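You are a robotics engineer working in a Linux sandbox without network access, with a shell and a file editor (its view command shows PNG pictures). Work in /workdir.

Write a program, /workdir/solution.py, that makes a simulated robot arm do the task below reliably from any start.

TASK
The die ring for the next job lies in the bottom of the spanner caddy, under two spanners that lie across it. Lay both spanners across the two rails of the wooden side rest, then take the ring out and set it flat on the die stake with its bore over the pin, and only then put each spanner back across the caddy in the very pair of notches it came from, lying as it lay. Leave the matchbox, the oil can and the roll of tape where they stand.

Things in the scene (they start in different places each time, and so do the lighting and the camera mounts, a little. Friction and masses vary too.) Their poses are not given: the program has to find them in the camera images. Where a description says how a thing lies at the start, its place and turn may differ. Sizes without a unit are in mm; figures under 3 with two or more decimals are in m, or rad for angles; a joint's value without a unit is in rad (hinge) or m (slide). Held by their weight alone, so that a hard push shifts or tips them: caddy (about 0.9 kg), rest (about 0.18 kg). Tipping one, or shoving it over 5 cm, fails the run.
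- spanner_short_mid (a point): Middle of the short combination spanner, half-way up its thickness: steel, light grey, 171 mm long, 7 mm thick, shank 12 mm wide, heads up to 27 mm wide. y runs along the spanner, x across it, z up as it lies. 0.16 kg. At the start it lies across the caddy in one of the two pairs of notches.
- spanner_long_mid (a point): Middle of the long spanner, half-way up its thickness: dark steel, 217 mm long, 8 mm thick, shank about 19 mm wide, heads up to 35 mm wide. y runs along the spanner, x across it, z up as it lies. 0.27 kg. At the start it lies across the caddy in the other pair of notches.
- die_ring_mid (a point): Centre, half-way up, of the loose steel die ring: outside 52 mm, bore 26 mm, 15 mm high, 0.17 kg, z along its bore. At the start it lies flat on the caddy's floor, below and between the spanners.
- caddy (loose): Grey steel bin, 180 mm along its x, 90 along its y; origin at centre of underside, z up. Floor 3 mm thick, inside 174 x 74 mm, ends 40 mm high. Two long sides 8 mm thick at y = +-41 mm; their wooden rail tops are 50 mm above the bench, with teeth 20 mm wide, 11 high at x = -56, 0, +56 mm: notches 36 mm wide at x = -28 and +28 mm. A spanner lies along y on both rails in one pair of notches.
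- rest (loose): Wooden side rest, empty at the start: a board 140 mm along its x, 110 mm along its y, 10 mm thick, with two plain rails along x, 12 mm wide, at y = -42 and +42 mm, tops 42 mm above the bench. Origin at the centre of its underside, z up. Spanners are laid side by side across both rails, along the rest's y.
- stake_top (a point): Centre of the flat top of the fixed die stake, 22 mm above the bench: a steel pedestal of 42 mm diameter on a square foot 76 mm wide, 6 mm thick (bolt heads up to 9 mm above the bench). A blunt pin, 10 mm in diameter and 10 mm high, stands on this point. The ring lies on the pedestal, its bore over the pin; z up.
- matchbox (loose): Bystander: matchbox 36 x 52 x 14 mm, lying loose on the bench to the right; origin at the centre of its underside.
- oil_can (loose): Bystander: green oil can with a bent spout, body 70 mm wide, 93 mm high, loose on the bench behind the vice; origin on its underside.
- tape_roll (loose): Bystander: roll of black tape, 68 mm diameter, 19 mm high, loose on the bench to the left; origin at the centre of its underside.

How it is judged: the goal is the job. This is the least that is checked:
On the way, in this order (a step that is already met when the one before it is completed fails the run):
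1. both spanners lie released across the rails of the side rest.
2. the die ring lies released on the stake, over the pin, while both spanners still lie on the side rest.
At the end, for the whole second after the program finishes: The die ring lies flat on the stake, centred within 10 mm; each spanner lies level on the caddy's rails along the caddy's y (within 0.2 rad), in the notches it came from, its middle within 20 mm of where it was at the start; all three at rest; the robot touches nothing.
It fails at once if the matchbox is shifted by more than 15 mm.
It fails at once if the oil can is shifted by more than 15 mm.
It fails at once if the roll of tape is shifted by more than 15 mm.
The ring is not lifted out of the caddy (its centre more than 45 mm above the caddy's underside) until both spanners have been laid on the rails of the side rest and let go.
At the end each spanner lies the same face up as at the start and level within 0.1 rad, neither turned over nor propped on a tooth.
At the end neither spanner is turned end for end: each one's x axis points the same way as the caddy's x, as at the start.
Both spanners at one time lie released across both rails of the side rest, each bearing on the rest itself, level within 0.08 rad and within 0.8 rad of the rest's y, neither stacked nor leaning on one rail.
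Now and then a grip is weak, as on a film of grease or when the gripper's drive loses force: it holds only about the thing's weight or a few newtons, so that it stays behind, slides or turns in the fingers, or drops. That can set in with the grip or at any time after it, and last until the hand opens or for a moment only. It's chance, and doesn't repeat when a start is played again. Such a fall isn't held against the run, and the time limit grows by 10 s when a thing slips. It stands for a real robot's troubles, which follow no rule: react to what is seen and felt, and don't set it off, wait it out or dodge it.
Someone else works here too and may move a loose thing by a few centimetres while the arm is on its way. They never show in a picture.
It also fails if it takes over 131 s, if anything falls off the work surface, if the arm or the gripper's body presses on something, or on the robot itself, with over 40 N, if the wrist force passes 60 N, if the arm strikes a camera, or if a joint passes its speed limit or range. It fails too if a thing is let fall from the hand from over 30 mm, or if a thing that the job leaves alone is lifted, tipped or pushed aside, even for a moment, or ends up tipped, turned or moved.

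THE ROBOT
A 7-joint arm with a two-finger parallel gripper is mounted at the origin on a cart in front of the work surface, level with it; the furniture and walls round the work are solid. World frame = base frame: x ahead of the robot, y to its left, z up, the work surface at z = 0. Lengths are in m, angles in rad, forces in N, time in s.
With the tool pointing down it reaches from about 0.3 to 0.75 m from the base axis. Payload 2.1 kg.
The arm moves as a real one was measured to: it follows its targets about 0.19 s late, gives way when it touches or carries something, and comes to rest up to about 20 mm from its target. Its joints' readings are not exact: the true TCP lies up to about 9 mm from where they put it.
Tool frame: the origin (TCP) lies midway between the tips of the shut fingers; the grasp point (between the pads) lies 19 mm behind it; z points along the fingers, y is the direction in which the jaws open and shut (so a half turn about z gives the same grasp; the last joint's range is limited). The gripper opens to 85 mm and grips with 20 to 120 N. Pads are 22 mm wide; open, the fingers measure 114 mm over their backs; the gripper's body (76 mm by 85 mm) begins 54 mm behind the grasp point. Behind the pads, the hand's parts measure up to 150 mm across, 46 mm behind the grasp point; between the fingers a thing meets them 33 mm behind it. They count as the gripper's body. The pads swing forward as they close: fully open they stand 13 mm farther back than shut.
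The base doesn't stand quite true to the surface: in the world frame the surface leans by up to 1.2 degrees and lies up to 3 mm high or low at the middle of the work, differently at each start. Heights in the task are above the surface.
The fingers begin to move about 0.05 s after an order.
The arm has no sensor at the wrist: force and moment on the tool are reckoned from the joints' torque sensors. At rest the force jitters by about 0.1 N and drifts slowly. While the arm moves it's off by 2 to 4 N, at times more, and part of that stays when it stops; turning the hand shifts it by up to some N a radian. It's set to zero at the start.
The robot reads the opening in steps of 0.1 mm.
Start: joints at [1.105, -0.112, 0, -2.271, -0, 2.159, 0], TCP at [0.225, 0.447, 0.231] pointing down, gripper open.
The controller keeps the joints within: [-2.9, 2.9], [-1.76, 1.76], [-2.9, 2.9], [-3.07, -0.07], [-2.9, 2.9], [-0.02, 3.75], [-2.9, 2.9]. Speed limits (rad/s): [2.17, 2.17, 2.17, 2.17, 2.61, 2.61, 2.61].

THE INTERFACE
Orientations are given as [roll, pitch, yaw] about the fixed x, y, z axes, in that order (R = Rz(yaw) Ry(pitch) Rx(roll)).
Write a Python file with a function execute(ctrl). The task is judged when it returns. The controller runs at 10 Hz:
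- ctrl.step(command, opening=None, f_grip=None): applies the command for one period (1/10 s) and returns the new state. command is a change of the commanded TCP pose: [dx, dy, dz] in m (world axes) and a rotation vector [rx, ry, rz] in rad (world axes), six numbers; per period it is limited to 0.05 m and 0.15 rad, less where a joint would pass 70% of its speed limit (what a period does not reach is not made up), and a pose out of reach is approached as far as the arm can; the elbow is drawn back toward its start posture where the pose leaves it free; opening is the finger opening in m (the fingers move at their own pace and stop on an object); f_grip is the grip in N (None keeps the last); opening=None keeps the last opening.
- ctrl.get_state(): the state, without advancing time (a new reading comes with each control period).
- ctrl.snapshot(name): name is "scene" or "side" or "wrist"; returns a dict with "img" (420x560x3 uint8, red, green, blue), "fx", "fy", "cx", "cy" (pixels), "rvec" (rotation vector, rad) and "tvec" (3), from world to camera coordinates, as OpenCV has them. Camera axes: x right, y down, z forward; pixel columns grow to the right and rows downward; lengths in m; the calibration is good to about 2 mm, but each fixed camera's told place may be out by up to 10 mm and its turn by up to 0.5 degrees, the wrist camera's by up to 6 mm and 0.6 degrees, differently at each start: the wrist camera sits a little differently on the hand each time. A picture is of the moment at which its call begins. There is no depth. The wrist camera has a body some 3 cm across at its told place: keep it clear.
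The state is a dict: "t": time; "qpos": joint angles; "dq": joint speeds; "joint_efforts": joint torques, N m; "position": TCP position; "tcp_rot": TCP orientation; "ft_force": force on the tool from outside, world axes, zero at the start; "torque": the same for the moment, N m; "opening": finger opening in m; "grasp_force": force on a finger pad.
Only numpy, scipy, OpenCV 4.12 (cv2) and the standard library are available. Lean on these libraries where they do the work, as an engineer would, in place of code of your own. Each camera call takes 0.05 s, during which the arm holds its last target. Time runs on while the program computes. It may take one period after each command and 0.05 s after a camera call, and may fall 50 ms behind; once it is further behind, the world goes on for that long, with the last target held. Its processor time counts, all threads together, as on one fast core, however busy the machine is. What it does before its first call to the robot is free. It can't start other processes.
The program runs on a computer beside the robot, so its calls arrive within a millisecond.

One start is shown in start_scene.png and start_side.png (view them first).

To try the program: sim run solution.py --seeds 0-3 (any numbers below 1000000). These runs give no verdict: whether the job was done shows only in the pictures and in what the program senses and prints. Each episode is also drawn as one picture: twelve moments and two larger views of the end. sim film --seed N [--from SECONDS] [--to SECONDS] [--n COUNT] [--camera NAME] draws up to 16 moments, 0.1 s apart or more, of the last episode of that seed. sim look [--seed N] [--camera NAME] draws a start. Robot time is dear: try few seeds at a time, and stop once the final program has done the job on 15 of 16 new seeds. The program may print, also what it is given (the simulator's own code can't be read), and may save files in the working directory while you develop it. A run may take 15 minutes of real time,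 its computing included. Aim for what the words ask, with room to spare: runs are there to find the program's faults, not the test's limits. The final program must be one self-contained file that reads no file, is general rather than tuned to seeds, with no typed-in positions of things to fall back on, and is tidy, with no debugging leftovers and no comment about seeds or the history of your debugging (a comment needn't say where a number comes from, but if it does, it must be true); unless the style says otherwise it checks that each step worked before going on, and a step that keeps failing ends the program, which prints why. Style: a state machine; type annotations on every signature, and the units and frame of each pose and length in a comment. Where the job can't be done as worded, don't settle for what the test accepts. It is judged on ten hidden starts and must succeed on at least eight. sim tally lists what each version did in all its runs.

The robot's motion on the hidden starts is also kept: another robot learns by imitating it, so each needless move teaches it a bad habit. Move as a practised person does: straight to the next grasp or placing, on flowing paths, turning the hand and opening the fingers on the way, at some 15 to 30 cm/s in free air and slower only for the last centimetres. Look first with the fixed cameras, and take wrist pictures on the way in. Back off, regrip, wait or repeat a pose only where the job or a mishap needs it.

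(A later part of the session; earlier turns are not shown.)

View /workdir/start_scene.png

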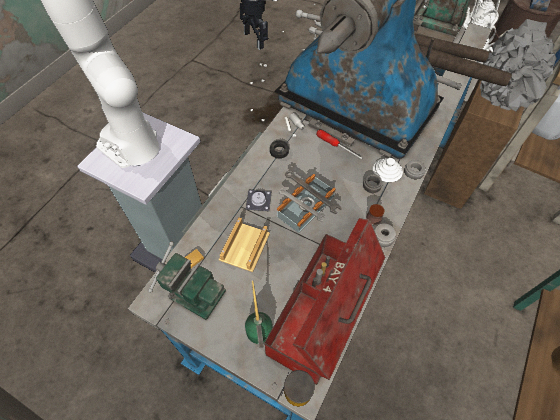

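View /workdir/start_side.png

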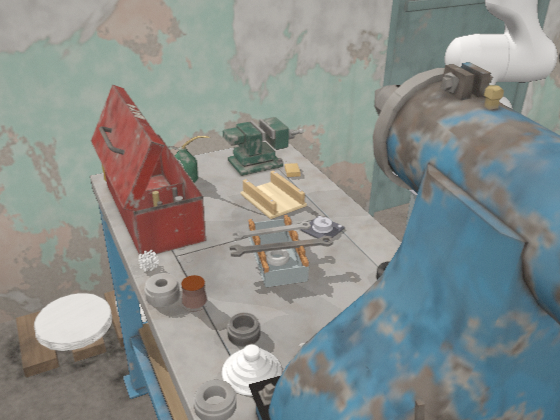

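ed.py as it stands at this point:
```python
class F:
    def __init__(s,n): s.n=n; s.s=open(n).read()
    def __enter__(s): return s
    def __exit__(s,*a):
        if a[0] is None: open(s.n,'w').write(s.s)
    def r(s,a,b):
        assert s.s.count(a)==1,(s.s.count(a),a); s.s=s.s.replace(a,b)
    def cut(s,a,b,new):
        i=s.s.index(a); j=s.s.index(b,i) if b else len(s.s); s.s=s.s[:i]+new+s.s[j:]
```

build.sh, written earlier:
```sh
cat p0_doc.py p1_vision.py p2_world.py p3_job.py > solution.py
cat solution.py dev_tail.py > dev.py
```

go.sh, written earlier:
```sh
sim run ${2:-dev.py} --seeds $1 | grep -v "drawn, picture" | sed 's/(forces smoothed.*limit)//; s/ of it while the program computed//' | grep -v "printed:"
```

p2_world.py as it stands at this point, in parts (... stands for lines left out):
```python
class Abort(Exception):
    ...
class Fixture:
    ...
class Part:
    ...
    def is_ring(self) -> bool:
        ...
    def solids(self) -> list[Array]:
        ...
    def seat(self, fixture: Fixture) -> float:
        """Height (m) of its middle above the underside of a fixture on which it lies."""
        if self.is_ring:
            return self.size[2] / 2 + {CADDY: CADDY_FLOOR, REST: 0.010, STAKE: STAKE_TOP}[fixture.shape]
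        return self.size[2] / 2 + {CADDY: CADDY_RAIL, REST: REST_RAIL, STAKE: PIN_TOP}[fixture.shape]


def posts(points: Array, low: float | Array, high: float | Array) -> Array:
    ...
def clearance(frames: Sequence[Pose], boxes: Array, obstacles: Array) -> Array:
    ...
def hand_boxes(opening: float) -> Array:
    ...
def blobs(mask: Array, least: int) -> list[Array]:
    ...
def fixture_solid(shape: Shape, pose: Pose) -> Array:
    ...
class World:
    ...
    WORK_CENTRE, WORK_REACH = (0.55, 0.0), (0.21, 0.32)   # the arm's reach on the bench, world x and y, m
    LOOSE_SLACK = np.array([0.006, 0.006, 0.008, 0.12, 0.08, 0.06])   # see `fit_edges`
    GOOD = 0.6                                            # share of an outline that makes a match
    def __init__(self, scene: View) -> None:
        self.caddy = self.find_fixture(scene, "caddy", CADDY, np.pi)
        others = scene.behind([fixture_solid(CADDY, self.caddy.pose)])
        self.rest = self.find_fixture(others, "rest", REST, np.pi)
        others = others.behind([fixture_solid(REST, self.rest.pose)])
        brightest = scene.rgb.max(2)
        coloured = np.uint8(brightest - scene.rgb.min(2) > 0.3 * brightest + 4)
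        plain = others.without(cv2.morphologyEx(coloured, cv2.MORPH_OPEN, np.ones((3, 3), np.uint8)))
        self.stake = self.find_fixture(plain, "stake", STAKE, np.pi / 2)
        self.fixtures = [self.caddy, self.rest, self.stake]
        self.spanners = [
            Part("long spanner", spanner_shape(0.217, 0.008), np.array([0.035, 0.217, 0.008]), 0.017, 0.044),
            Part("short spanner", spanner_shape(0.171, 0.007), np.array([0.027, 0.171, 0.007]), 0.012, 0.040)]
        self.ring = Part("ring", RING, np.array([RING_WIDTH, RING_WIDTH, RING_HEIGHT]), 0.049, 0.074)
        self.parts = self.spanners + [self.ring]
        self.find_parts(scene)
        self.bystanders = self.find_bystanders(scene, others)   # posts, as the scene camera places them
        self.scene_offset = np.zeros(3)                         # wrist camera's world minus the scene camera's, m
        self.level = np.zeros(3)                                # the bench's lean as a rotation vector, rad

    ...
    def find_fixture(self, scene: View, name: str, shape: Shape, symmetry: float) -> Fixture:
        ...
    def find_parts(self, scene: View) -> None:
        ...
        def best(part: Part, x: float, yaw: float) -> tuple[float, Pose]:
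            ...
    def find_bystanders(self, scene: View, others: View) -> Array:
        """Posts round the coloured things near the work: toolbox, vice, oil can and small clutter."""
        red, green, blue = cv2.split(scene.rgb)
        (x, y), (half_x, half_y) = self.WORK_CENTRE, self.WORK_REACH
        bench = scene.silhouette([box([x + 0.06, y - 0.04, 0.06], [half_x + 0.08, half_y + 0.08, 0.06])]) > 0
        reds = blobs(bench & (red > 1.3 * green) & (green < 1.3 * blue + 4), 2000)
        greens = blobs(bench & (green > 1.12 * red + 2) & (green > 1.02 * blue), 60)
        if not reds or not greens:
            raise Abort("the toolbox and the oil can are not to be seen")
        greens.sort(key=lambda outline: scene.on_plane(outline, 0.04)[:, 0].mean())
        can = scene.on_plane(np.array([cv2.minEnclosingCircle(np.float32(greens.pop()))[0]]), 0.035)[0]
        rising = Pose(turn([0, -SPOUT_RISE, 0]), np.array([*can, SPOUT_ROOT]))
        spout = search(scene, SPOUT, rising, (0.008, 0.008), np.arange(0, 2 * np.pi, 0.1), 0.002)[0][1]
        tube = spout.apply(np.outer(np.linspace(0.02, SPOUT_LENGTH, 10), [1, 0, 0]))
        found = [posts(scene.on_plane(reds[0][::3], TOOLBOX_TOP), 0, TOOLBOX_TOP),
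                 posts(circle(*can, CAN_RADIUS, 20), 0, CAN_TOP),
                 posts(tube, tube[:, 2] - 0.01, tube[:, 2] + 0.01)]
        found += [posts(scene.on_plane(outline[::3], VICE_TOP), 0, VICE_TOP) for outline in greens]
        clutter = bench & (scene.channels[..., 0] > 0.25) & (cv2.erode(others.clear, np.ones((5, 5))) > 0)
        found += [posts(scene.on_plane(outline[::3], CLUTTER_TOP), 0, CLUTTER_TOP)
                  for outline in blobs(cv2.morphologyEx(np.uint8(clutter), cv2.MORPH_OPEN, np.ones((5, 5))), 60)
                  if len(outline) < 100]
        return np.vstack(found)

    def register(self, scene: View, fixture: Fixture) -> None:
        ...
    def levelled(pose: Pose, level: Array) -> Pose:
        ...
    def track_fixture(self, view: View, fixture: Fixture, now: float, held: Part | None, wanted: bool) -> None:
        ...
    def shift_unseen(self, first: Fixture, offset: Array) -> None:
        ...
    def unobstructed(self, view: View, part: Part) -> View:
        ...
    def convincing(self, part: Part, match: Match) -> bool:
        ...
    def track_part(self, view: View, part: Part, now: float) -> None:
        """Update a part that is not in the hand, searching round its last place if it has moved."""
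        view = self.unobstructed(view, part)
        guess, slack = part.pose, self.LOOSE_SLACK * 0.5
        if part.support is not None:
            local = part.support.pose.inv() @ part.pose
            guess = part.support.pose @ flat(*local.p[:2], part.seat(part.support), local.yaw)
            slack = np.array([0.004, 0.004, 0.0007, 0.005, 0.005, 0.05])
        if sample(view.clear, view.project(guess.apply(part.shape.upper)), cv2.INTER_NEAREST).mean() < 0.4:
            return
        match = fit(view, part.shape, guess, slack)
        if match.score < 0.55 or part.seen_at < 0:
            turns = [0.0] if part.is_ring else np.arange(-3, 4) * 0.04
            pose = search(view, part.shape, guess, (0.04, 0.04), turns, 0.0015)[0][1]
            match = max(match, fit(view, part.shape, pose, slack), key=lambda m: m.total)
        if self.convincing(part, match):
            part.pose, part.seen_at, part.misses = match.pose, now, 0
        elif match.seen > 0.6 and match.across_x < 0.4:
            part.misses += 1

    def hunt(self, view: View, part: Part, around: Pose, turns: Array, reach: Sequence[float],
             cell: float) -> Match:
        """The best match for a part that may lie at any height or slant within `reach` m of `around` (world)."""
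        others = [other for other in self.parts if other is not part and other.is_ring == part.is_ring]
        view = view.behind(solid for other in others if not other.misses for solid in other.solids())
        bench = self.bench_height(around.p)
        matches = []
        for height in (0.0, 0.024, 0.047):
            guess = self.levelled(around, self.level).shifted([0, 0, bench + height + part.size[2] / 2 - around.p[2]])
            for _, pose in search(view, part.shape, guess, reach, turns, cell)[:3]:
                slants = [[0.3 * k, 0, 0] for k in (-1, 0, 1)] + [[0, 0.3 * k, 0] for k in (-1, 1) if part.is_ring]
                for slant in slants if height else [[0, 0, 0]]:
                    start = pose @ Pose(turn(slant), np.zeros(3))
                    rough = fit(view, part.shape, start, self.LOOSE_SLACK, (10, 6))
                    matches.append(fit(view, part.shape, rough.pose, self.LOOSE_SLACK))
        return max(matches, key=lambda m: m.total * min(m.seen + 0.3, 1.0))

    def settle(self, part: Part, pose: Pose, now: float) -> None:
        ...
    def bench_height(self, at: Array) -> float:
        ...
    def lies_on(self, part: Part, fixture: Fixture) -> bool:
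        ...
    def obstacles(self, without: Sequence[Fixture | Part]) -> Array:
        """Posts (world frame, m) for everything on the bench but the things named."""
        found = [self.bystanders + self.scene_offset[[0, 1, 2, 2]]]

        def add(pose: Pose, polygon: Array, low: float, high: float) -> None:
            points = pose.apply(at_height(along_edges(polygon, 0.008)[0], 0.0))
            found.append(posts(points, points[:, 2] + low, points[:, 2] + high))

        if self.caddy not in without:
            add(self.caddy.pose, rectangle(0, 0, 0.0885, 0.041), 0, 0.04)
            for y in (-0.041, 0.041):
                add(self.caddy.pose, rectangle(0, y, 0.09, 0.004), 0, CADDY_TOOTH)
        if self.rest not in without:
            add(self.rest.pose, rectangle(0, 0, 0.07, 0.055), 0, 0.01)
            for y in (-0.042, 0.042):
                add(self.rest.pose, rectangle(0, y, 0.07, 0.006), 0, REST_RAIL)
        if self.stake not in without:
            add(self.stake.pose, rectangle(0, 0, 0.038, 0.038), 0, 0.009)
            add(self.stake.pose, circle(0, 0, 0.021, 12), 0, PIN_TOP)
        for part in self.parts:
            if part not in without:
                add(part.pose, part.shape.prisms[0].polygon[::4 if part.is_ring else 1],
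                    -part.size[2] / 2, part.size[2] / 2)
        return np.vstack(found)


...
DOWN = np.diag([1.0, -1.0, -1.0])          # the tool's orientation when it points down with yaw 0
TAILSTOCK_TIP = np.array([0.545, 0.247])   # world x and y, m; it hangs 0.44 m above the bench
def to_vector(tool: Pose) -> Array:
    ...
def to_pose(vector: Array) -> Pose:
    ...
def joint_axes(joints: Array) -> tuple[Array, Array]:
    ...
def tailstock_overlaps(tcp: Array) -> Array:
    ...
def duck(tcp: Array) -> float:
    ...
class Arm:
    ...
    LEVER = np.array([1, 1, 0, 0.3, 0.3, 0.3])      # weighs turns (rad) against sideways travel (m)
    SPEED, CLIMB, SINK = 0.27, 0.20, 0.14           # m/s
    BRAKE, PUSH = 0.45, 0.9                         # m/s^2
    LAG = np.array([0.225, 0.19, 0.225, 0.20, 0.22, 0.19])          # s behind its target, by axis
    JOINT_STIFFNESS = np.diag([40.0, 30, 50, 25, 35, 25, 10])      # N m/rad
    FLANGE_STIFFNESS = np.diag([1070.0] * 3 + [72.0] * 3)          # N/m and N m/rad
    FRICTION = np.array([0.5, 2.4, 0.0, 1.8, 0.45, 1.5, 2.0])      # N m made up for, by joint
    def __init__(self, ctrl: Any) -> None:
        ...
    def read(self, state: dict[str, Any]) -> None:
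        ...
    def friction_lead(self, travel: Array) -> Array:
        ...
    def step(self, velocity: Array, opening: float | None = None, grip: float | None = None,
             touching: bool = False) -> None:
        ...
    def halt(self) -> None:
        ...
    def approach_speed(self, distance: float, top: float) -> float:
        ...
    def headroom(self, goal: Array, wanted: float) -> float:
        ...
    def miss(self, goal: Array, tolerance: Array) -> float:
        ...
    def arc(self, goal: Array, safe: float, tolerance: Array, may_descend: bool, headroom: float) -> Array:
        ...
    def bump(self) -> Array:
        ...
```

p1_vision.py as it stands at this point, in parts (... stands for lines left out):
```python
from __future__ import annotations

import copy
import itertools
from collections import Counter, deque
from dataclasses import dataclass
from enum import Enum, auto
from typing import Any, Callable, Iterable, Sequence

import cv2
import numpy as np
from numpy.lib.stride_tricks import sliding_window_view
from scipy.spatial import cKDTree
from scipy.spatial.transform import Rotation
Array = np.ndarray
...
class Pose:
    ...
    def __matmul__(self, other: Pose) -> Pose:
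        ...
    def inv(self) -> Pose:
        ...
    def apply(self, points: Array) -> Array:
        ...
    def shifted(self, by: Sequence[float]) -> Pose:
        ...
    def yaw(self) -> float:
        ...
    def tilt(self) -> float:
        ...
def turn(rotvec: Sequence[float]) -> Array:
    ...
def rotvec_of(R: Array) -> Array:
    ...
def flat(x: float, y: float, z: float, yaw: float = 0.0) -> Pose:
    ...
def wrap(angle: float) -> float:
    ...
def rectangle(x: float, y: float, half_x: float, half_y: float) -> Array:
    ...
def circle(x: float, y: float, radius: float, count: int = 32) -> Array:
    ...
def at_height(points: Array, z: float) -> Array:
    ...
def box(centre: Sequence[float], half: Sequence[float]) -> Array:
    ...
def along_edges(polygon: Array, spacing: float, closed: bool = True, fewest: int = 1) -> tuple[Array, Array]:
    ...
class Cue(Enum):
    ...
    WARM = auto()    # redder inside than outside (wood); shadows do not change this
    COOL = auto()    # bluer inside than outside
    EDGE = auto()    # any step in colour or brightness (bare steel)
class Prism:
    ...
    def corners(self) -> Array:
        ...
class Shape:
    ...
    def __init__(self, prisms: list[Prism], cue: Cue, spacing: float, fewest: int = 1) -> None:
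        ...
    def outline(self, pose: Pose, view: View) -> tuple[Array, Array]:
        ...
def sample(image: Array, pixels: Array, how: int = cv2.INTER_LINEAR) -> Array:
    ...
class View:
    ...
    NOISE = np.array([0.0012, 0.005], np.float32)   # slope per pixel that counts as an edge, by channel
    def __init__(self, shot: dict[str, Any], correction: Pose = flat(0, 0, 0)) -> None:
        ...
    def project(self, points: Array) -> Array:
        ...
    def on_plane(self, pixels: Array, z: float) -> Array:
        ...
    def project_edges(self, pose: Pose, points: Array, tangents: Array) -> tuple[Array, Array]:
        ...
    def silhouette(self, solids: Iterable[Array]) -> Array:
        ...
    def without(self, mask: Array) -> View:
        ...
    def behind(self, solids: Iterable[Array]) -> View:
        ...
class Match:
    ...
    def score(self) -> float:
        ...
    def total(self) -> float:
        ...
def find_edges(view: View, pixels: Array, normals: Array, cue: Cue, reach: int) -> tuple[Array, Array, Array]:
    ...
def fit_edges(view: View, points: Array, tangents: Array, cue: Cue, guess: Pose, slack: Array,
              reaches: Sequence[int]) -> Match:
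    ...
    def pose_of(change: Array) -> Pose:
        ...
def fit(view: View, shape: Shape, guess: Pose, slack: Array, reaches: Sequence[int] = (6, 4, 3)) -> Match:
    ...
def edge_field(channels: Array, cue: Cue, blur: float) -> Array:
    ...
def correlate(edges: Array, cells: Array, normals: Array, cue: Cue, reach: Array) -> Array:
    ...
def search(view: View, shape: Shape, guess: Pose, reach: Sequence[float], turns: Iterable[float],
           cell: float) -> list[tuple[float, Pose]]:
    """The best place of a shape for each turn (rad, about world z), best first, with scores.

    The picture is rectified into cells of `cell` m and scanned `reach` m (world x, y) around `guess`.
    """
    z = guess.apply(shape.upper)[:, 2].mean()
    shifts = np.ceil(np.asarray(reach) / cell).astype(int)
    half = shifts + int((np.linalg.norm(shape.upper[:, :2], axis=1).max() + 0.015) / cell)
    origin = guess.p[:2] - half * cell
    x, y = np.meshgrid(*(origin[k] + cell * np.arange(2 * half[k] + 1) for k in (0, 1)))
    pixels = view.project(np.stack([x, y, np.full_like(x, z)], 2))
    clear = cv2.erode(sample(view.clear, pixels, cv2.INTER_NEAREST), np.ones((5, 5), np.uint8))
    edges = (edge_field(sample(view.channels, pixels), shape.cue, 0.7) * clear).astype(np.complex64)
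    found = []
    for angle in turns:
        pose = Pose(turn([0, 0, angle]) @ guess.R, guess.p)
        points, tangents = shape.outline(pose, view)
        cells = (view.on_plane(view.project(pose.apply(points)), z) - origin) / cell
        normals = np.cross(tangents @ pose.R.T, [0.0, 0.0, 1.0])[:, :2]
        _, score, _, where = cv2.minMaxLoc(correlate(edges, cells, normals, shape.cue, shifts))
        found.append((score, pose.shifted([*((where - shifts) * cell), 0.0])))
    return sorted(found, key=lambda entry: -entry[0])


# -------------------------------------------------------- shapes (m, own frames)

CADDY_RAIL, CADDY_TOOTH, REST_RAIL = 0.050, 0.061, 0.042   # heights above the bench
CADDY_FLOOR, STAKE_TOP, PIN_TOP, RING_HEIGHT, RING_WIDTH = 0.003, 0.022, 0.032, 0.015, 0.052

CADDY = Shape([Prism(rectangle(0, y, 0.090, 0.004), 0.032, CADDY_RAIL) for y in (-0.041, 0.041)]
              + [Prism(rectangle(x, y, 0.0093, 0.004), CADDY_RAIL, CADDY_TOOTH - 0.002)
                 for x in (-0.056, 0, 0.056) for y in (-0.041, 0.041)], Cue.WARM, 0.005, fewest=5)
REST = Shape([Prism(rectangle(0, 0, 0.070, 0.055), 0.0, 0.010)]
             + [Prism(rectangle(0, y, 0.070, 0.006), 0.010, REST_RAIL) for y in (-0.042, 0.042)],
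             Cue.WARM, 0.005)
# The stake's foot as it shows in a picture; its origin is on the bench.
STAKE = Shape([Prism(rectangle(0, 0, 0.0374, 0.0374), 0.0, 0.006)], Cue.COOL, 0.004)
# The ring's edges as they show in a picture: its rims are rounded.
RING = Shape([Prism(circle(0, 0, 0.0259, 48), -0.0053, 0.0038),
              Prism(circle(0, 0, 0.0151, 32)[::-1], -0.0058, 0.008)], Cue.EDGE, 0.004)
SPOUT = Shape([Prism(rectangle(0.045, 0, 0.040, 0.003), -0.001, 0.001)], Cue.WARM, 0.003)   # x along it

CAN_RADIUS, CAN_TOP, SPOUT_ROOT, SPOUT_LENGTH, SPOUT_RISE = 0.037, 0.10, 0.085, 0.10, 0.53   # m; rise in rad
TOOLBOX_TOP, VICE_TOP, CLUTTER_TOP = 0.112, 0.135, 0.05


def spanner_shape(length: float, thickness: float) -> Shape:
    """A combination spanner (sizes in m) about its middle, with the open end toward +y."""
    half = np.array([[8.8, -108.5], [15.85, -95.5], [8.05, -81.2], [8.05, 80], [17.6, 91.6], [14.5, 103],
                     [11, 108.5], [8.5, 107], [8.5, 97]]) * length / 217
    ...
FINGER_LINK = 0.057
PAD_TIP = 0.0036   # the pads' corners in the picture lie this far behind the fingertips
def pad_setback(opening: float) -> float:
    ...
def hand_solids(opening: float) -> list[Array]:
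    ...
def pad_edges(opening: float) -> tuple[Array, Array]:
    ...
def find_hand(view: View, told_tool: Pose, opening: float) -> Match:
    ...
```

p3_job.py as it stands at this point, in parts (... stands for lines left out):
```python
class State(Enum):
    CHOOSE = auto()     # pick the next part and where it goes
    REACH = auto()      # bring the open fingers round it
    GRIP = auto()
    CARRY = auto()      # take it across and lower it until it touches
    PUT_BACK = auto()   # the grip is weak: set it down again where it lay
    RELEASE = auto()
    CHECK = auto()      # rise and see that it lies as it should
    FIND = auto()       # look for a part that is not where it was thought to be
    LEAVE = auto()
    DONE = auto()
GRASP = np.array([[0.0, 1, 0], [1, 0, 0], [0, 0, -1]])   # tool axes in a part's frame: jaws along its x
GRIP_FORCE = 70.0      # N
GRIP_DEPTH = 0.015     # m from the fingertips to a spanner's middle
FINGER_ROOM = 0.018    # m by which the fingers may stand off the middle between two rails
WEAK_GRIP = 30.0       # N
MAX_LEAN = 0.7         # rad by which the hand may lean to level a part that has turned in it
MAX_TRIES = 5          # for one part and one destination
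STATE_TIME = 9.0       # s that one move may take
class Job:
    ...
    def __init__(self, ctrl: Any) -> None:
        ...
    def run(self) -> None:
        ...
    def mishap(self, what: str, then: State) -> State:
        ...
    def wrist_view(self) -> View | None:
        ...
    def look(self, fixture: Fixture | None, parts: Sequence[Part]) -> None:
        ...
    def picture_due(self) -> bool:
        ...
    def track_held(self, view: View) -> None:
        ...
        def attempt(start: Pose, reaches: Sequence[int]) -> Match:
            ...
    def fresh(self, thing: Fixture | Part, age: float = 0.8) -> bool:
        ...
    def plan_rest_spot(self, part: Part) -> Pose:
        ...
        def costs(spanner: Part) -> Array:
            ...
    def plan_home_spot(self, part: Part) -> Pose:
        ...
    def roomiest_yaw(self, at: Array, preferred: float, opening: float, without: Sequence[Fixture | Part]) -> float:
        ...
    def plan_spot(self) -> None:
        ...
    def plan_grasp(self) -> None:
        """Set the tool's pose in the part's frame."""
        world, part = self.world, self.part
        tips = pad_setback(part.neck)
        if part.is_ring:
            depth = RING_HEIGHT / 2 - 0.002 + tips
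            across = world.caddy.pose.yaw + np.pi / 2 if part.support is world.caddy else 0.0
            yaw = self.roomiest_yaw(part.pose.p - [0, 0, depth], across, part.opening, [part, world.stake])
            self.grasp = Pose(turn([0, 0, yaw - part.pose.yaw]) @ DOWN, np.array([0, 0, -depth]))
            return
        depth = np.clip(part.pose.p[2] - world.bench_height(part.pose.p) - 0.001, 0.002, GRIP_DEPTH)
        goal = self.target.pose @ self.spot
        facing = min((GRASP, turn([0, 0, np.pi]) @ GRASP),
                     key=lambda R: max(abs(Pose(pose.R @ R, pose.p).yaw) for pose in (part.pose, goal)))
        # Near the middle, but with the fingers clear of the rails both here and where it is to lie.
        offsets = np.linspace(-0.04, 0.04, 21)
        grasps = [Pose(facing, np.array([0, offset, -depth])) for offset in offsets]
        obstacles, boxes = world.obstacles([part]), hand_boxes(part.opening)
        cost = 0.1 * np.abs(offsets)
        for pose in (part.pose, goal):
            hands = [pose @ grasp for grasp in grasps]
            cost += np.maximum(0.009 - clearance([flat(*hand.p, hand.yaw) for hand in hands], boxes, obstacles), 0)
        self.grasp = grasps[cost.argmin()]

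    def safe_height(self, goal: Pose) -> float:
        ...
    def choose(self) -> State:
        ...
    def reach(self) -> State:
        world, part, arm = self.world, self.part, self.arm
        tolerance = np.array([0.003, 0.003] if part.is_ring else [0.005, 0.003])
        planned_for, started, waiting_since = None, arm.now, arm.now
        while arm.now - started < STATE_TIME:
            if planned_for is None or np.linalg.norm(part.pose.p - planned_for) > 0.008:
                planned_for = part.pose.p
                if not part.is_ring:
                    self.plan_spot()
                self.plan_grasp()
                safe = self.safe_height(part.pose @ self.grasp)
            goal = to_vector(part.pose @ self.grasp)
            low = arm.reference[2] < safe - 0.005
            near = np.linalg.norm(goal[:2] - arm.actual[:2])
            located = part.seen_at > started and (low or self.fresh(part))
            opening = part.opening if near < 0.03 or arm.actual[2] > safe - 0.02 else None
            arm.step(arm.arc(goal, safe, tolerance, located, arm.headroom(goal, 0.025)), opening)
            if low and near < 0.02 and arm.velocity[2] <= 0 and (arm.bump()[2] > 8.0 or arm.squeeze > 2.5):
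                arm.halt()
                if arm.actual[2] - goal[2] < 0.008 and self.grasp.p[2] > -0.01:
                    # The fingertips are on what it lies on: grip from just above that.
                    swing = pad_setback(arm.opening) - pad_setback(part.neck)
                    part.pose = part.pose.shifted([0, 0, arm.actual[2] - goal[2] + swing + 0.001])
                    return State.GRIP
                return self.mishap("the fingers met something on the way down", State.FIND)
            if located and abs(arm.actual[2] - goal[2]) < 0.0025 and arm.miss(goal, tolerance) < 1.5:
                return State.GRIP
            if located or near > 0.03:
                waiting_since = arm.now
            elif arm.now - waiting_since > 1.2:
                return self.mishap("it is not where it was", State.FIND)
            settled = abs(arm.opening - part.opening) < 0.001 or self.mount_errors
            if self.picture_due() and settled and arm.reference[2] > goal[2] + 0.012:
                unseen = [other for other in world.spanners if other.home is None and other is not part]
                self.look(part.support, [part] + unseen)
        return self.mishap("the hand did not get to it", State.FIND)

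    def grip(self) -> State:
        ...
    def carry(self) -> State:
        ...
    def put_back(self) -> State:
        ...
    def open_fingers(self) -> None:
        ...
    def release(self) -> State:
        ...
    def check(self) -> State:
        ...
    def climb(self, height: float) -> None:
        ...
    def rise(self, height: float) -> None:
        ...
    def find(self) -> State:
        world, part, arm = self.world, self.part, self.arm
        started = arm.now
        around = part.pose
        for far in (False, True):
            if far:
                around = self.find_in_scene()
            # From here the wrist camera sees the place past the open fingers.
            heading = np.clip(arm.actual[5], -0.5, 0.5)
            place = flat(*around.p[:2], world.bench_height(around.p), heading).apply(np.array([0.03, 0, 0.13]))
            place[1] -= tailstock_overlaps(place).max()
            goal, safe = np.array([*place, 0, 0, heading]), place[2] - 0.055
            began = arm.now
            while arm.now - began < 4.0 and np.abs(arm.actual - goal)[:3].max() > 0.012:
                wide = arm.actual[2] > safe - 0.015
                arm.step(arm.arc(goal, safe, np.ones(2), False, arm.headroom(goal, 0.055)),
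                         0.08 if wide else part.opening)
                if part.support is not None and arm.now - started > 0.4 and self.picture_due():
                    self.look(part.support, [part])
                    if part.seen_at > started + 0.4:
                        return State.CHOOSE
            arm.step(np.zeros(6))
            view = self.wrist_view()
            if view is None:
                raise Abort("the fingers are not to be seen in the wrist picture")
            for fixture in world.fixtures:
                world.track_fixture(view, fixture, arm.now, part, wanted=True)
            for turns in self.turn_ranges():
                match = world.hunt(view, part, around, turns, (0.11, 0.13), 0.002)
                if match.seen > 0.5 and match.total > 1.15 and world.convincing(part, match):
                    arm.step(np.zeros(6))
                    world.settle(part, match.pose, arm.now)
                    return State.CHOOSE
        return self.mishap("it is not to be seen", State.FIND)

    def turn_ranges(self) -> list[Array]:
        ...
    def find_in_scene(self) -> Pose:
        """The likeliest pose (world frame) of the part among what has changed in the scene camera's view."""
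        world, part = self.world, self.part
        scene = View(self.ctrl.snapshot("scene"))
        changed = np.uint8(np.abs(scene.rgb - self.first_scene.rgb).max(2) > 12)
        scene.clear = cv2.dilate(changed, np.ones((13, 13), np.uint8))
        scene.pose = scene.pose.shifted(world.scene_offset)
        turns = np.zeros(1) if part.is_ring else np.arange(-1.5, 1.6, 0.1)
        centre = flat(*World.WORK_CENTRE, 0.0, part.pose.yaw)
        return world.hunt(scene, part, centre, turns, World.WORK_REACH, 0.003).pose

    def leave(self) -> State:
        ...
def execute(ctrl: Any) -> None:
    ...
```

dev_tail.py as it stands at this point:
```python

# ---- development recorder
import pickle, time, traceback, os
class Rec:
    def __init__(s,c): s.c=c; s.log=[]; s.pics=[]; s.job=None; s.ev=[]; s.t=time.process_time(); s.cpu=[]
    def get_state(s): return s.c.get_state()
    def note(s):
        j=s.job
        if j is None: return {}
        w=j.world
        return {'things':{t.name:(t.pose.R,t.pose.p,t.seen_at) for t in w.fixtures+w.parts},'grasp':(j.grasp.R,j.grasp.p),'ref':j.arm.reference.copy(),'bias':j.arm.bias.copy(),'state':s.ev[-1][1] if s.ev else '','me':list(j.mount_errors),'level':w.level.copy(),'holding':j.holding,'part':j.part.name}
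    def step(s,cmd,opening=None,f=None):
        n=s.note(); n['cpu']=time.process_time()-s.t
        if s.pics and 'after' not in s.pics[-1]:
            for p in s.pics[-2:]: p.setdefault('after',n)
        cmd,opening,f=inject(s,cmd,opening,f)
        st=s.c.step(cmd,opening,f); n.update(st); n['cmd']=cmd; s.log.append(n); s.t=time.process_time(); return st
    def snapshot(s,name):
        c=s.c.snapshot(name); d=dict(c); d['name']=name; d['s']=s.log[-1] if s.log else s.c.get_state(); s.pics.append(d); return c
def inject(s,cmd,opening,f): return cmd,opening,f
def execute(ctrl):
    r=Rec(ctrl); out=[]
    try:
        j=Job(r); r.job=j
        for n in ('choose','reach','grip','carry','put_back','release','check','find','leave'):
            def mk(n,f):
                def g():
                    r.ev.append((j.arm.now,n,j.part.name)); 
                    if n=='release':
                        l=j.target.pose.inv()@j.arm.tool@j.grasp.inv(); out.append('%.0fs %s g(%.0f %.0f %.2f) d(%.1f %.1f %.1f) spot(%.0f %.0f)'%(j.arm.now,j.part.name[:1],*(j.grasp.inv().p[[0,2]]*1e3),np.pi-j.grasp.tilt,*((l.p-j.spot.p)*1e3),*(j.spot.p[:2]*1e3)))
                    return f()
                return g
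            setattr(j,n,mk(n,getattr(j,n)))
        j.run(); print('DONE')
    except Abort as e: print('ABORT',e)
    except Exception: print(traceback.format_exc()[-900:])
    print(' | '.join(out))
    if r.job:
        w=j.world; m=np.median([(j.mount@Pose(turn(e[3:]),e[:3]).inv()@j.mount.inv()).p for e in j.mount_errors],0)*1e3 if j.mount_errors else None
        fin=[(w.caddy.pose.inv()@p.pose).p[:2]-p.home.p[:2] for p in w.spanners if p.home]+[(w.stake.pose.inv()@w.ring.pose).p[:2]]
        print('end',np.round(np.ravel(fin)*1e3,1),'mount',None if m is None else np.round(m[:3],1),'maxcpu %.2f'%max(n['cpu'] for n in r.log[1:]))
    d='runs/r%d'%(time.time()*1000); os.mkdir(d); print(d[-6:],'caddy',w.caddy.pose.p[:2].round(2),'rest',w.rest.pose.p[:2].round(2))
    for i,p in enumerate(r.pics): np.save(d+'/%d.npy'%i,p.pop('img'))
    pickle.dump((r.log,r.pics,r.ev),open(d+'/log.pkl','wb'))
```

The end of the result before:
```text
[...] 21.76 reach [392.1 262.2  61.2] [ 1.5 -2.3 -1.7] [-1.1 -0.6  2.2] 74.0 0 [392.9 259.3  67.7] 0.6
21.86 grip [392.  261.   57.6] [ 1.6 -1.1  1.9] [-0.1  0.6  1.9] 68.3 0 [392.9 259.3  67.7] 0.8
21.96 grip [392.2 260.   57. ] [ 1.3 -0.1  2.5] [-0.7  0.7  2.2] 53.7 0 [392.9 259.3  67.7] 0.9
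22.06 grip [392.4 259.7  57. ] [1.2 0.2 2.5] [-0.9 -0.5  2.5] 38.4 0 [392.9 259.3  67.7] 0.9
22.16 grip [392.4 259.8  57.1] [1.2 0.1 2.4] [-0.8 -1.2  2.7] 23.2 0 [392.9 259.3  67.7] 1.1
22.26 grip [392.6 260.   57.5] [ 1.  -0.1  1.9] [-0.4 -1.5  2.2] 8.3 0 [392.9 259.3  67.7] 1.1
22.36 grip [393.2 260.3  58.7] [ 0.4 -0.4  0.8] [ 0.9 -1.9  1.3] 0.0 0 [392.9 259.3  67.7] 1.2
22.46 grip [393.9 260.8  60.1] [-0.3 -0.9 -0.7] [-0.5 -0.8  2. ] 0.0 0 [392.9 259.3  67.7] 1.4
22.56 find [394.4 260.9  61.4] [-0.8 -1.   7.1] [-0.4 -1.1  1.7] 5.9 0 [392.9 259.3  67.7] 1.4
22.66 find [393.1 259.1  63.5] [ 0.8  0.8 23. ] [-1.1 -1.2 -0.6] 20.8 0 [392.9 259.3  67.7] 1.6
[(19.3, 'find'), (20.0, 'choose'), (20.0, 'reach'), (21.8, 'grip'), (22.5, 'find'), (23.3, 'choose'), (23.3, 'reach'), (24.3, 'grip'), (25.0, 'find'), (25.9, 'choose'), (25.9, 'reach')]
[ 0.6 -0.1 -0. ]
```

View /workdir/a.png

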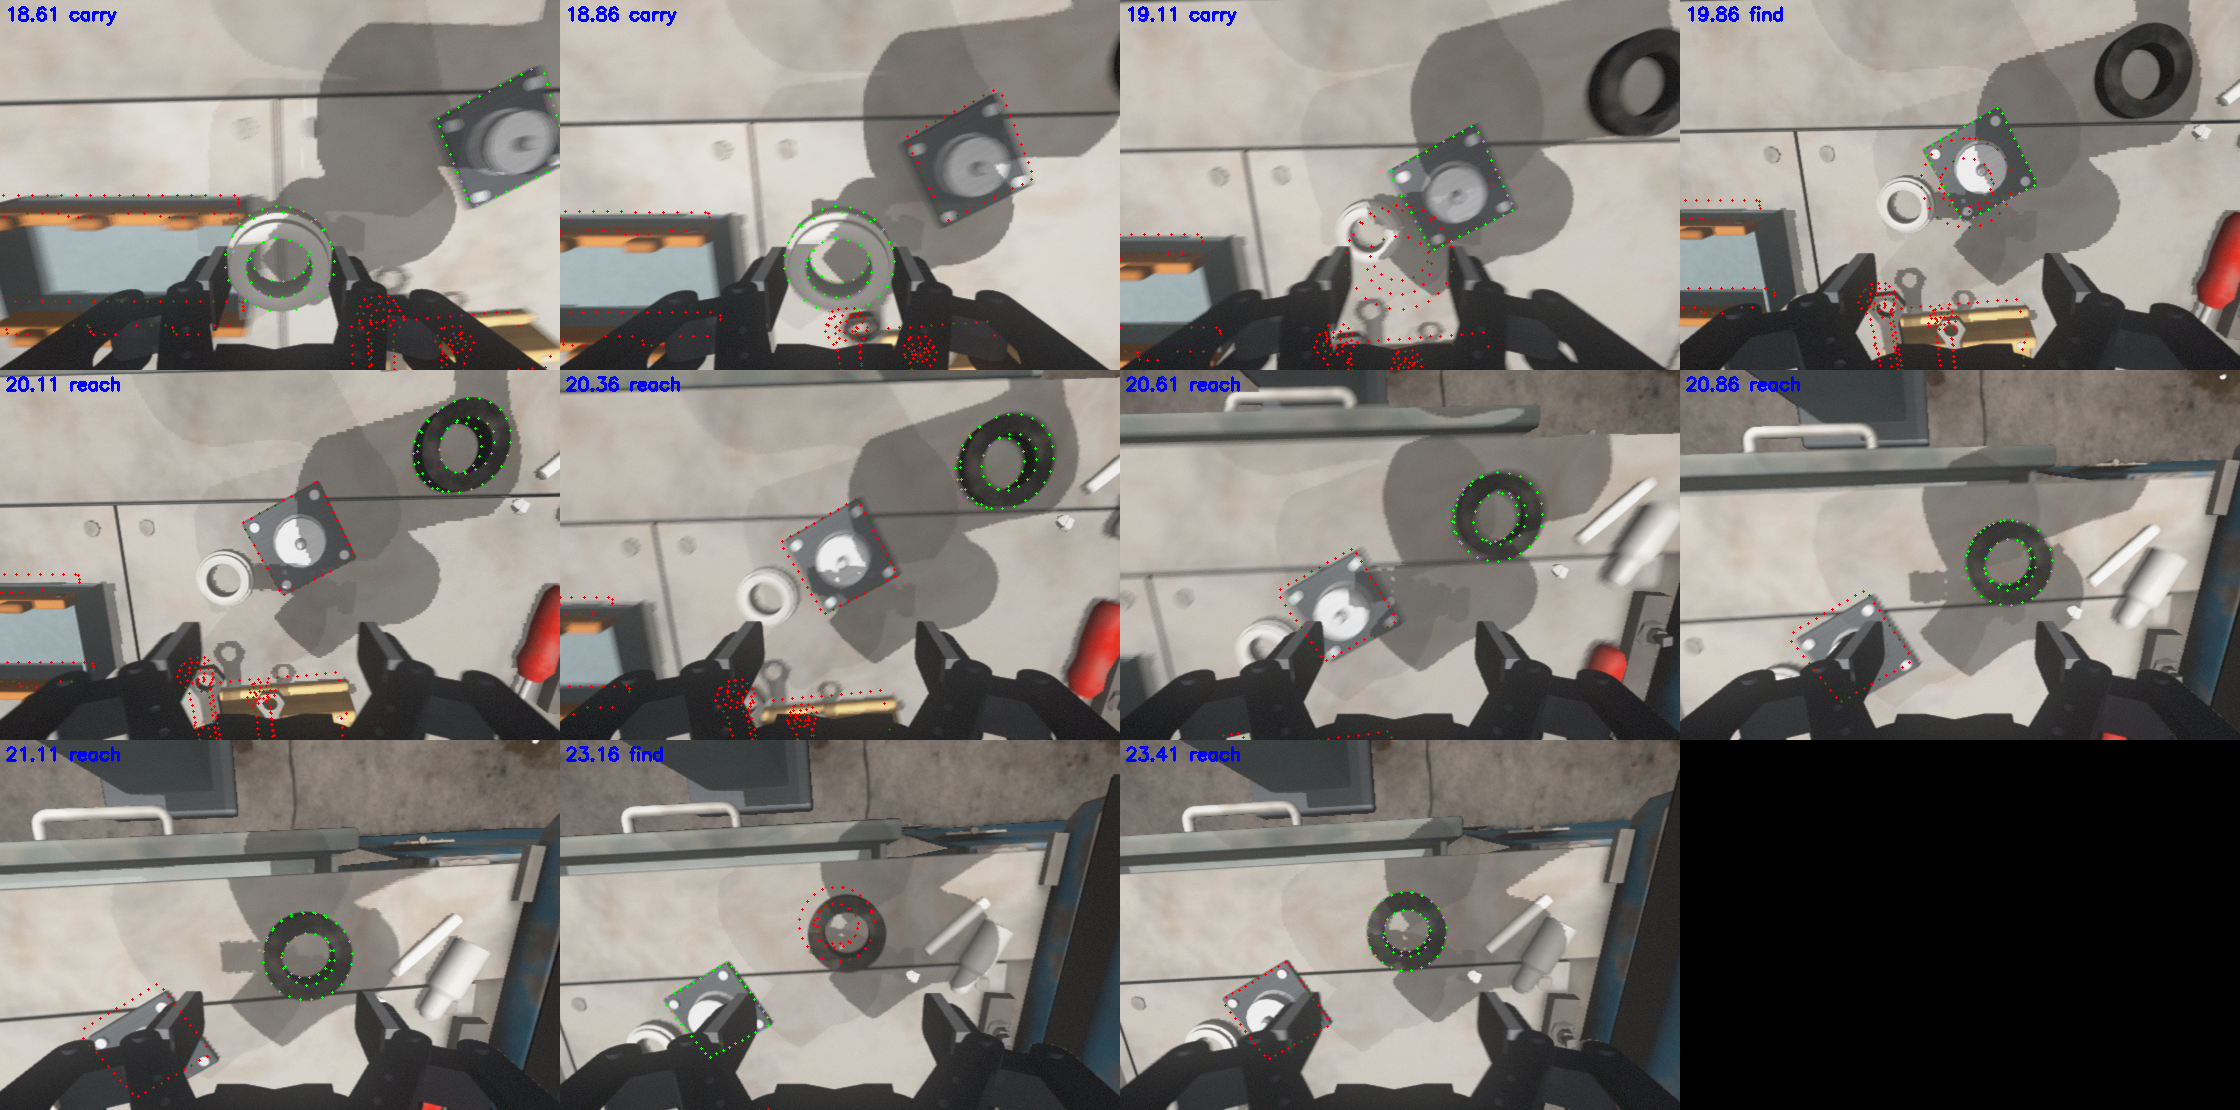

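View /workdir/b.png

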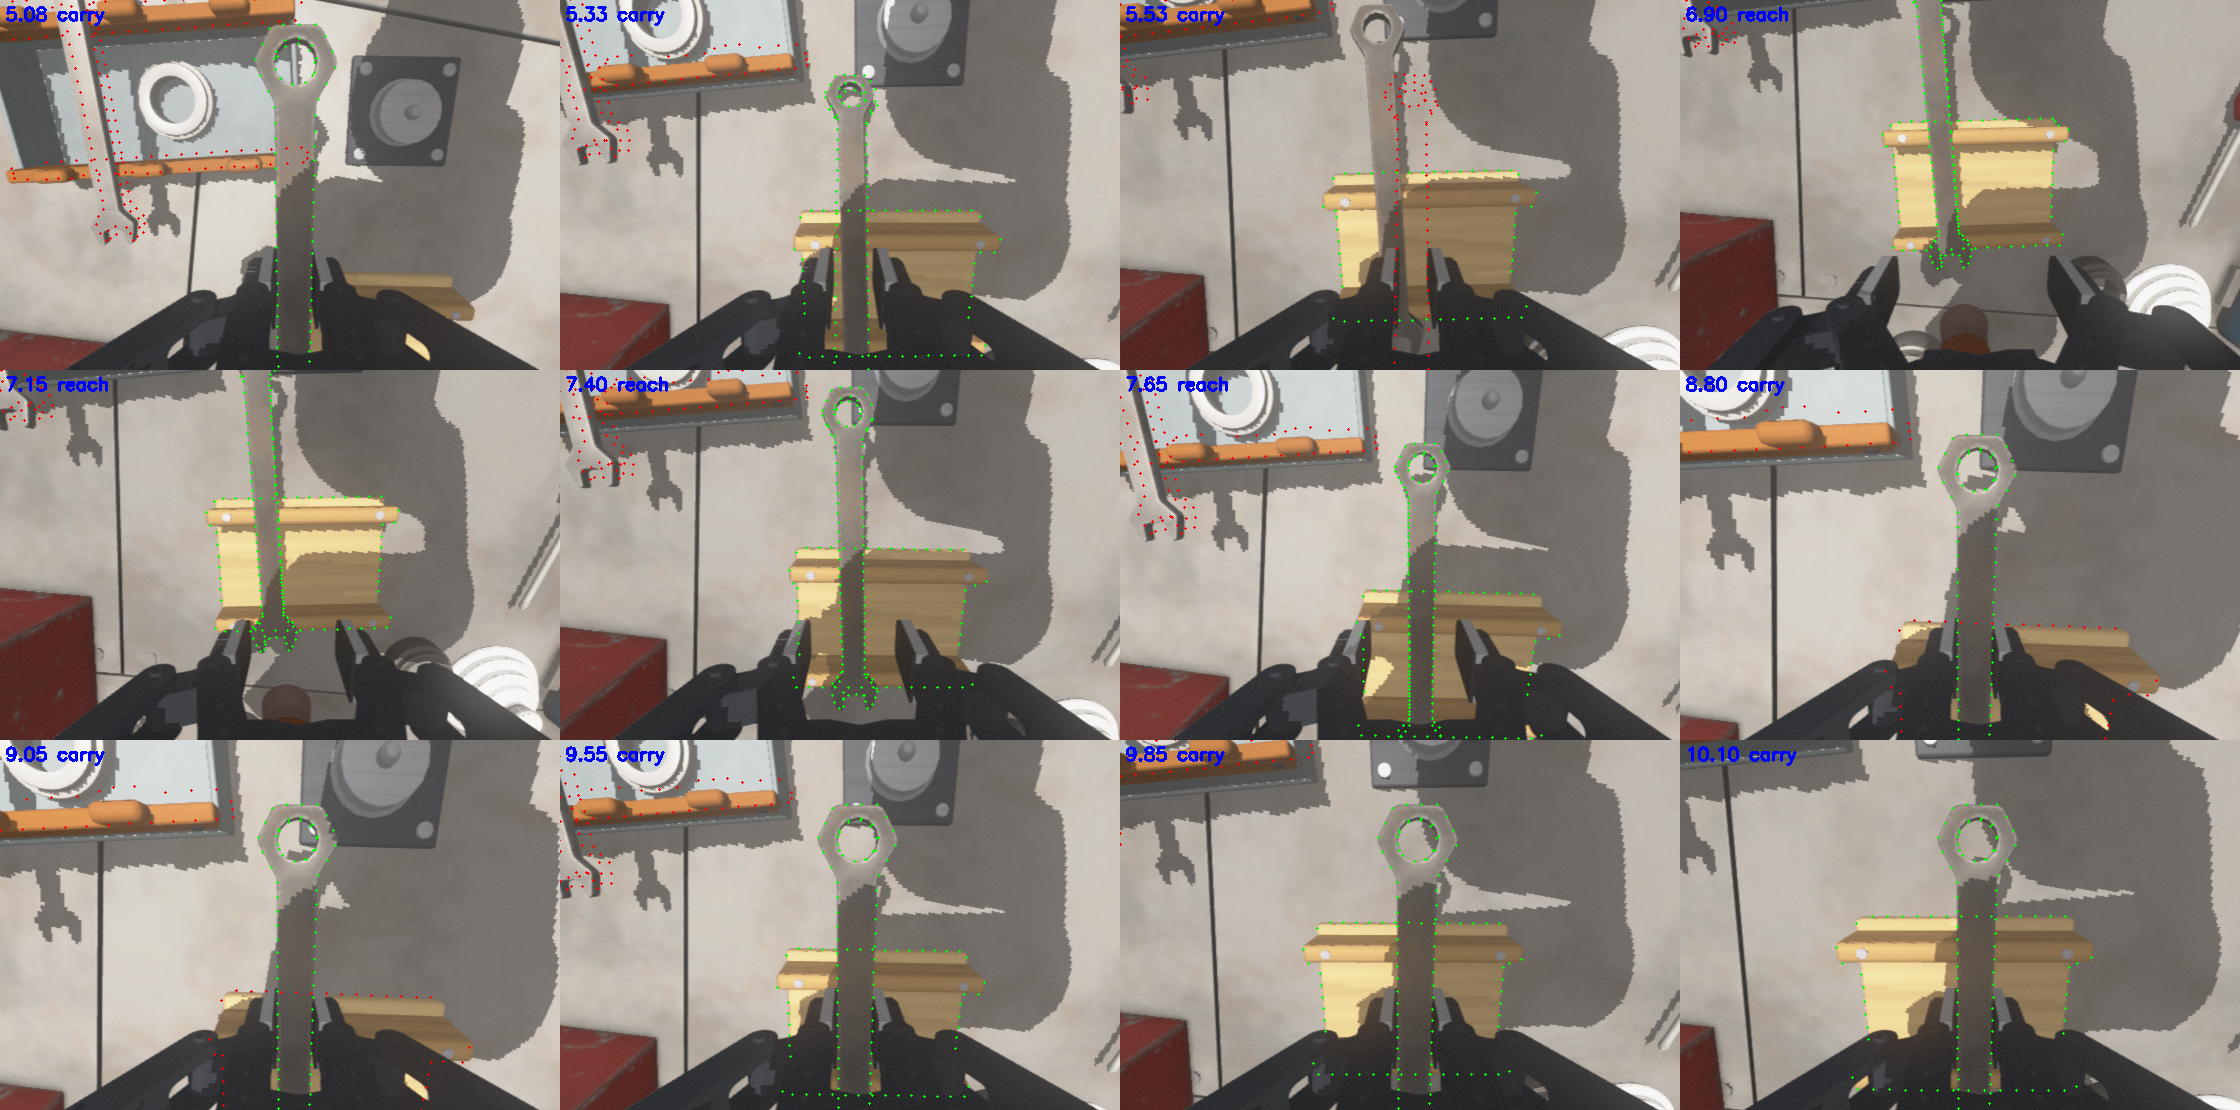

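```bash
cd /workdir; python3 - <<'E'
from ed import F
with F('p2_world.py') as f:
    f.r("        return max(matches, key=lambda m: m.total * min(m.seen + 0.3, 1.0))\n",'''        matches.sort(key=lambda m: -m.total * min(m.seen + 0.3, 1.0))
        return next((match for match in matches if self.supported(part, match.pose)), None)

    def supported(self, part: Part, pose: Pose) -> bool:
        """Whether a part could lie at `pose` (world frame); a look-alike of another size seems to float or sink."""
        bench = self.bench_height(pose.p)
        local = flat(*pose.p, pose.yaw).inv()
        obstacles = self.obstacles([part])
        under = np.all(np.abs(local.apply(obstacles[:, :3])[:, :2]) < part.size[:2] / 2 + 0.006, 1)
        highest = obstacles[under & (obstacles[:, 3] < bench + 0.08), 3].max(initial=bench)
        if np.all(np.abs(self.rest.pose.inv().apply(pose.p)[:2]) < (0.07, 0.055)):
            highest = max(highest, bench + REST_BOARD)
        slack = 0.008 + 0.5 * RING_WIDTH * np.sin(pose.tilt) * part.is_ring
        return bench - 0.008 < pose.p[2] - part.size[2] / 2 < highest + slack
''')
    f.r("             cell: float) -> Match:\n        \"\"\"The best","             cell: float) -> Match | None:\n        \"\"\"The best")
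    f.r("""            for _, pose in search(view, part.shape, guess, reach, turns, cell)[:3]:
""","""            found = search(view, part.shape, guess, reach, turns, cell)[:3]
            while part.is_ring and len(found) < 3:   # other round things may outscore it
                taken = view.behind(replace(part, pose=pose).solids()[0] for _, pose in found)
                found += search(taken, part.shape, guess, reach, turns, cell)
            for _, pose in found:
""")
    f.r("REST: 0.010,","REST: REST_BOARD,"); f.r("0.055), 0, 0.01)","0.055), 0, REST_BOARD)")
    f.r("        if self.convincing(part, match):\n            part.pose, part.seen_at, part.misses","        if self.convincing(part, match) and (part.support is not None or self.supported(part, match.pose)):\n            part.pose, part.seen_at, part.misses")
    f.cut("        clutter = bench &","        return np.vstack(found)",'''        free = bench & (cv2.erode(others.clear, np.ones((5, 5))) > 0)
        black = scene.rgb.max(2) < 0.4 * np.median(green[free])
        for mask, top in ((scene.channels[..., 0] > 0.18, CLUTTER_TOP), (black, TAPE_TOP)):
            patches = blobs(cv2.morphologyEx(np.uint8(free & mask), cv2.MORPH_OPEN, np.ones((4, 4))), 60)
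            found += [posts(scene.on_plane(outline[::3], top), 0, top) for outline in patches if len(outline) < 100]
''')
    f.r("round the coloured things near the work: toolbox, vice, oil can and small clutter","round the things near the work: toolbox, vice, oil can, tape and small clutter")
    f.r("self.find_bystanders(scene, others)   #","self.find_bystanders(scene, others)   #")
    f.r("        self.fixtures = [self.caddy, self.rest, self.stake]\n","        others = others.behind([fixture_solid(STAKE, self.stake.pose)])\n        self.fixtures = [self.caddy, self.rest, self.stake]\n")
with F('p1_vision.py') as f:
    f.r("import dataclass\n","import dataclass, replace\n")
    f.r("TOOLBOX_TOP, VICE_TOP, CLUTTER_TOP = 0.112, 0.135, 0.05","TOOLBOX_TOP, VICE_TOP, CLUTTER_TOP, TAPE_TOP = 0.112, 0.135, 0.05, 0.019")
    f.r("CADDY_RAIL, CADDY_TOOTH, REST_RAIL = 0.050, 0.061, 0.042 ","CADDY_RAIL, CADDY_TOOTH, REST_BOARD, REST_RAIL = 0.050, 0.061, 0.010, 0.042 ")
    f.r("0.055), 0.0, 0.010)]","0.055), 0.0, REST_BOARD)]"); f.r("0.006), 0.010, REST_RAIL)","0.006), REST_BOARD, REST_RAIL)")
with F('p3_job.py') as f:
    f.r("if match.seen > 0.5 and match.total","if match and match.seen > 0.5 and match.total")
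    f.r("        return world.hunt(scene, part, centre, turns, World.WORK_REACH, 0.003).pose","        match = world.hunt(scene, part, centre, turns, World.WORK_REACH, 0.003)\n        return match.pose if match else part.pose")
    f.r("world.bench_height(part.pose.p) - 0.001, 0.002","world.bench_height(part.pose.p) + 0.002, 0.004")
    f.cut("                    swing = pad","                    return State.GRIP",'''                    middle = arm.actual[2] + pad_setback(arm.opening) + part.size[2] / 2
                    depth = part.size[2] / 2 - 0.001 + pad_setback(part.neck)
                    part.pose = part.pose.shifted([0, 0, middle - part.pose.p[2]])
                    self.grasp = Pose(self.grasp.R, np.array([*self.grasp.p[:2], -depth]))
''')
    f.r("self.grasp.p[2] > -0.01:","self.grasp.p[2] > -0.011:")
E
sh build.sh
cat > inj_tail.py <<'E'
import random
rng=random.Random(time.time())
MODE='MODE_'
def inject(s,cmd,opening,f):
    j=s.job
    if j is None: return cmd,opening,f
    if not hasattr(s,'plan'):
        keys=[('long spanner','rest'),('short spanner','rest'),('long spanner','caddy'),('short spanner','caddy')]
        s.plan={k:rng.uniform(.05,.9) for k in [rng.choice(keys),('ring','stake')]}; s.did=0
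        if MODE=='turn':
            pg=j.plan_grasp; gr=j.grip; ang={k:rng.choice([-1,1])*rng.uniform(.12,.4) for k in s.plan}; s.plan={}; print(ang)
            def tw(): return Pose(turn([0,ang.get((j.part.name,j.target.name),0),0]),np.zeros(3))
            def plan(): pg(); j.grasp=j.grasp@tw()
            def grip():
                r=gr(); j.grasp=Pose(j.grasp.R@tw().R.T,j.grasp.p); ang.pop((j.part.name,j.target.name),0); return r
            j.plan_grasp=plan; j.grip=grip
    k=(j.part.name,j.target.name)
    if s.did:
        s.did-=1
        if s.did==0: return cmd,0.,f
    elif k in s.plan and s.ev[-1][1]=='carry':
        a=j.picked_at.p[:2]; b=(j.target.pose@j.spot).p[:2]; u=np.linalg.norm(j.arm.actual[:2]-a)/np.linalg.norm(b-a)
        if u>s.plan[k]: s.did=2; print('inject %.1f %s %.2f'%(j.arm.now,k,s.plan.pop(k))); return cmd,j.held_width+.004,f
    return cmd,opening,f
E
cat > mkinj.sh <<'E'
cat dev.py inj_tail.py | sed "s/MODE_/$1/" > inj.py
sed -i "s/for n in ('choose'/inject(r,0,0,0)\n        for n in ('choose'/" inj.py
E
sed -i "s/    k=(j.part.name,j.target.name)/    if not s.ev: return cmd,opening,f\n    k=(j.part.name,j.target.name)/" inj_tail.py
sh mkinj.sh drop; sh go.sh 15-20 inj.py
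```

```text
seed 15: ran (66.72 s, 14.82 s)
  peaks : {'wrist_N': 21.2, 'joint_speed': 0.59}
    inject 19.1 ('ring', 'stake') 0.72
    19.6 s: ring: it slipped out of the fingers
    21.0 s: ring: it is not to be seen
    23.8 s: ring: the fingers closed to 16 mm
    inject 38.9 ('short spanner', 'caddy') 0.70
    39.4 s: short spanner: it slipped out of the fingers
    44.4 s: short spanner: it is not to be seen
    51.1 s: short spanner: it is not to be seen
    57.5 s: short spanner: it is not to be seen
    64.1 s: short spanner: it is not to be seen
    ABORT the short spanner could not be laid on the caddy: it is not to be seen
    7s l g(-2 -14 0.00) d(1.3 -0.7 0.6) spot(-4 12) | 14s s g(0 -15 0.00) d(-0.9 0.4 -0.9) spot(52 0) | 29s r g(-0 -13 0.06) d(-0.4 1.5 15.5) spot(0 0) | 35s l g(-0 -14 0.00) d(1.7 -2.6 -0.6) spot(-27 0)
    end [ 2.  -2.1 -0.2  2.7  1.5  3.4] mount [-0.1  4.1 -3.2] maxcpu 4.50
    610339 caddy [ 0.56 -0.15] rest [0.69 0.12]
seed 16: ran (33.62 s, 11.93 s)
  peaks : {'wrist_N': 16.58, 'joint_speed': 0.54}; upsets: ['rest was moved 20 mm at 2.0 s']
    inject 10.7 ('short spanner', 'rest') 0.24
    11.2 s: short spanner: it slipped out of the fingers
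    14.2 s: short spanner: the fingers met something on the way down
    22.6 s: short spanner: the fingers met something on the way down
    26.7 s: short spanner: it is not to be seen
    30.7 s: short spanner: it is not to be seen
    ABORT the short spanner could not be laid on the rest: it is not to be seen
    7s l g(-4 -15 0.00) d(1.1 0.2 2.6) spot(52 -18)
    end [-210.1   31.4  -45.    49.7    4.1  133.6] mount [ 4.  -0.1 -2.3] maxcpu 4.80
    377191 caddy [ 0.57 -0.08] rest [0.62 0.21]
seed 17: ran (46.48 s, 0.78 s)
  peaks : {'wrist_N': 8.75, 'joint_speed': 0.43}
    inject 12.9 ('short spanner', 'rest') 0.88
    13.4 s: short spanner: it slipped out of the fingers
    inject 25.5 ('ring', 'stake') 0.38
    26.0 s: ring: it slipped out of the fingers
    DONE
    7s l g(-1 -15 0.00) d(-1.2 1.8 1.4) spot(-4 12) | 21s s g(16 -15 0.00) d(-1.0 -3.9 0.5) spot(52 0) | 32s r g(-4 -5 0.00) d(-1.1 2.1 -0.1) spot(0 0) | 38s s g(-1 -14 0.00) d(-0.7 -1.7 0.4) spot(26 0) | 44s l g(-1 -14 0.00) d(0.9 -2.8 -1.8) spot(-29 -1)
    end [ 1.6 -2.9  0.3 -1.8 -0.6  2.5] mount [-2.5 -0.2 -1.8] maxcpu 0.53
    411173 caddy [ 0.6  -0.16] rest [0.55 0.2 ]
seed 18: ran (41.15 s, 0.35 s)
  peaks : {'wrist_N': 11.34, 'joint_speed': 0.46}; upsets: ['rest was moved 35 mm at 5.5 s']
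    inject 12.2 ('long spanner', 'rest') 0.82
    12.7 s: long spanner: it slipped out of the fingers
    16.9 s: ring: the grip has gone weak
    inject 21.0 ('ring', 'stake') 0.45
    21.5 s: ring: it slipped out of the fingers
    DONE
    7s s g(4 -14 0.00) d(-1.1 -1.1 0.5) spot(52 18) | 27s r g(-4 -7 0.00) d(-0.4 0.5 0.3) spot(0 0) | 33s s g(-3 -13 0.00) d(0.8 -3.8 -0.1) spot(-29 -1) | 39s l g(-0 -14 0.00) d(-0.6 -3.9 0.2) spot(26 -4)
    end [-0.6 -2.2 -0.7 -1.8 -0.   2. ] mount [ 4.3 -2.1 -2.9] maxcpu 0.22
    491556 caddy [ 0.56 -0.05] rest [0.68 0.23]
seed 19: stopped at 42.01 s: the force at the wrist passed 60 N (42.01 s, 0.63 s)
  peaks : {'wrist_N': 60.09, 'joint_speed': 0.47}
    19.3 s: ring: the grip has gone weak
    inject 24.4 ('ring', 'stake') 0.51
    24.9 s: ring: it slipped out of the fingers
    inject 34.1 ('long spanner', 'caddy') 0.25
    34.6 s: long spanner: it slipped out of the fingers
seed 20: ran (44.38 s, 0.68 s)
  peaks : {'wrist_N': 17.01, 'joint_speed': 0.31}; upsets: ['rest was moved 26 mm at 1.8 s']
    inject 5.9 ('long spanner', 'rest') 0.69
    6.5 s: long spanner: it slipped out of the fingers
    inject 24.0 ('ring', 'stake') 0.37
    24.5 s: ring: it slipped out of the fingers
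    DONE
    13s l g(7 -3 0.00) d(-1.8 2.7 2.4) spot(-4 24) | 19s s g(-1 -15 0.00) d(1.2 -0.4 -0.1) spot(52 12) | 30s r g(-2 -7 0.00) d(0.4 0.4 -0.7) spot(0 0) | 35s s g(-2 -13 0.00) d(-0.9 0.6 -0.3) spot(30 5) | 42s l g(11 -13 0.00) d(-0.5 -0.4 -0.7) spot(-27 1)
    end [ 1.3 -0.5  0.6  1.1  0.   0.4] mount [ 0.6 -1.5 -1.3] maxcpu 0.79
    567542 caddy [ 0.54 -0.16] rest [0.55 0.21]
6 run
```

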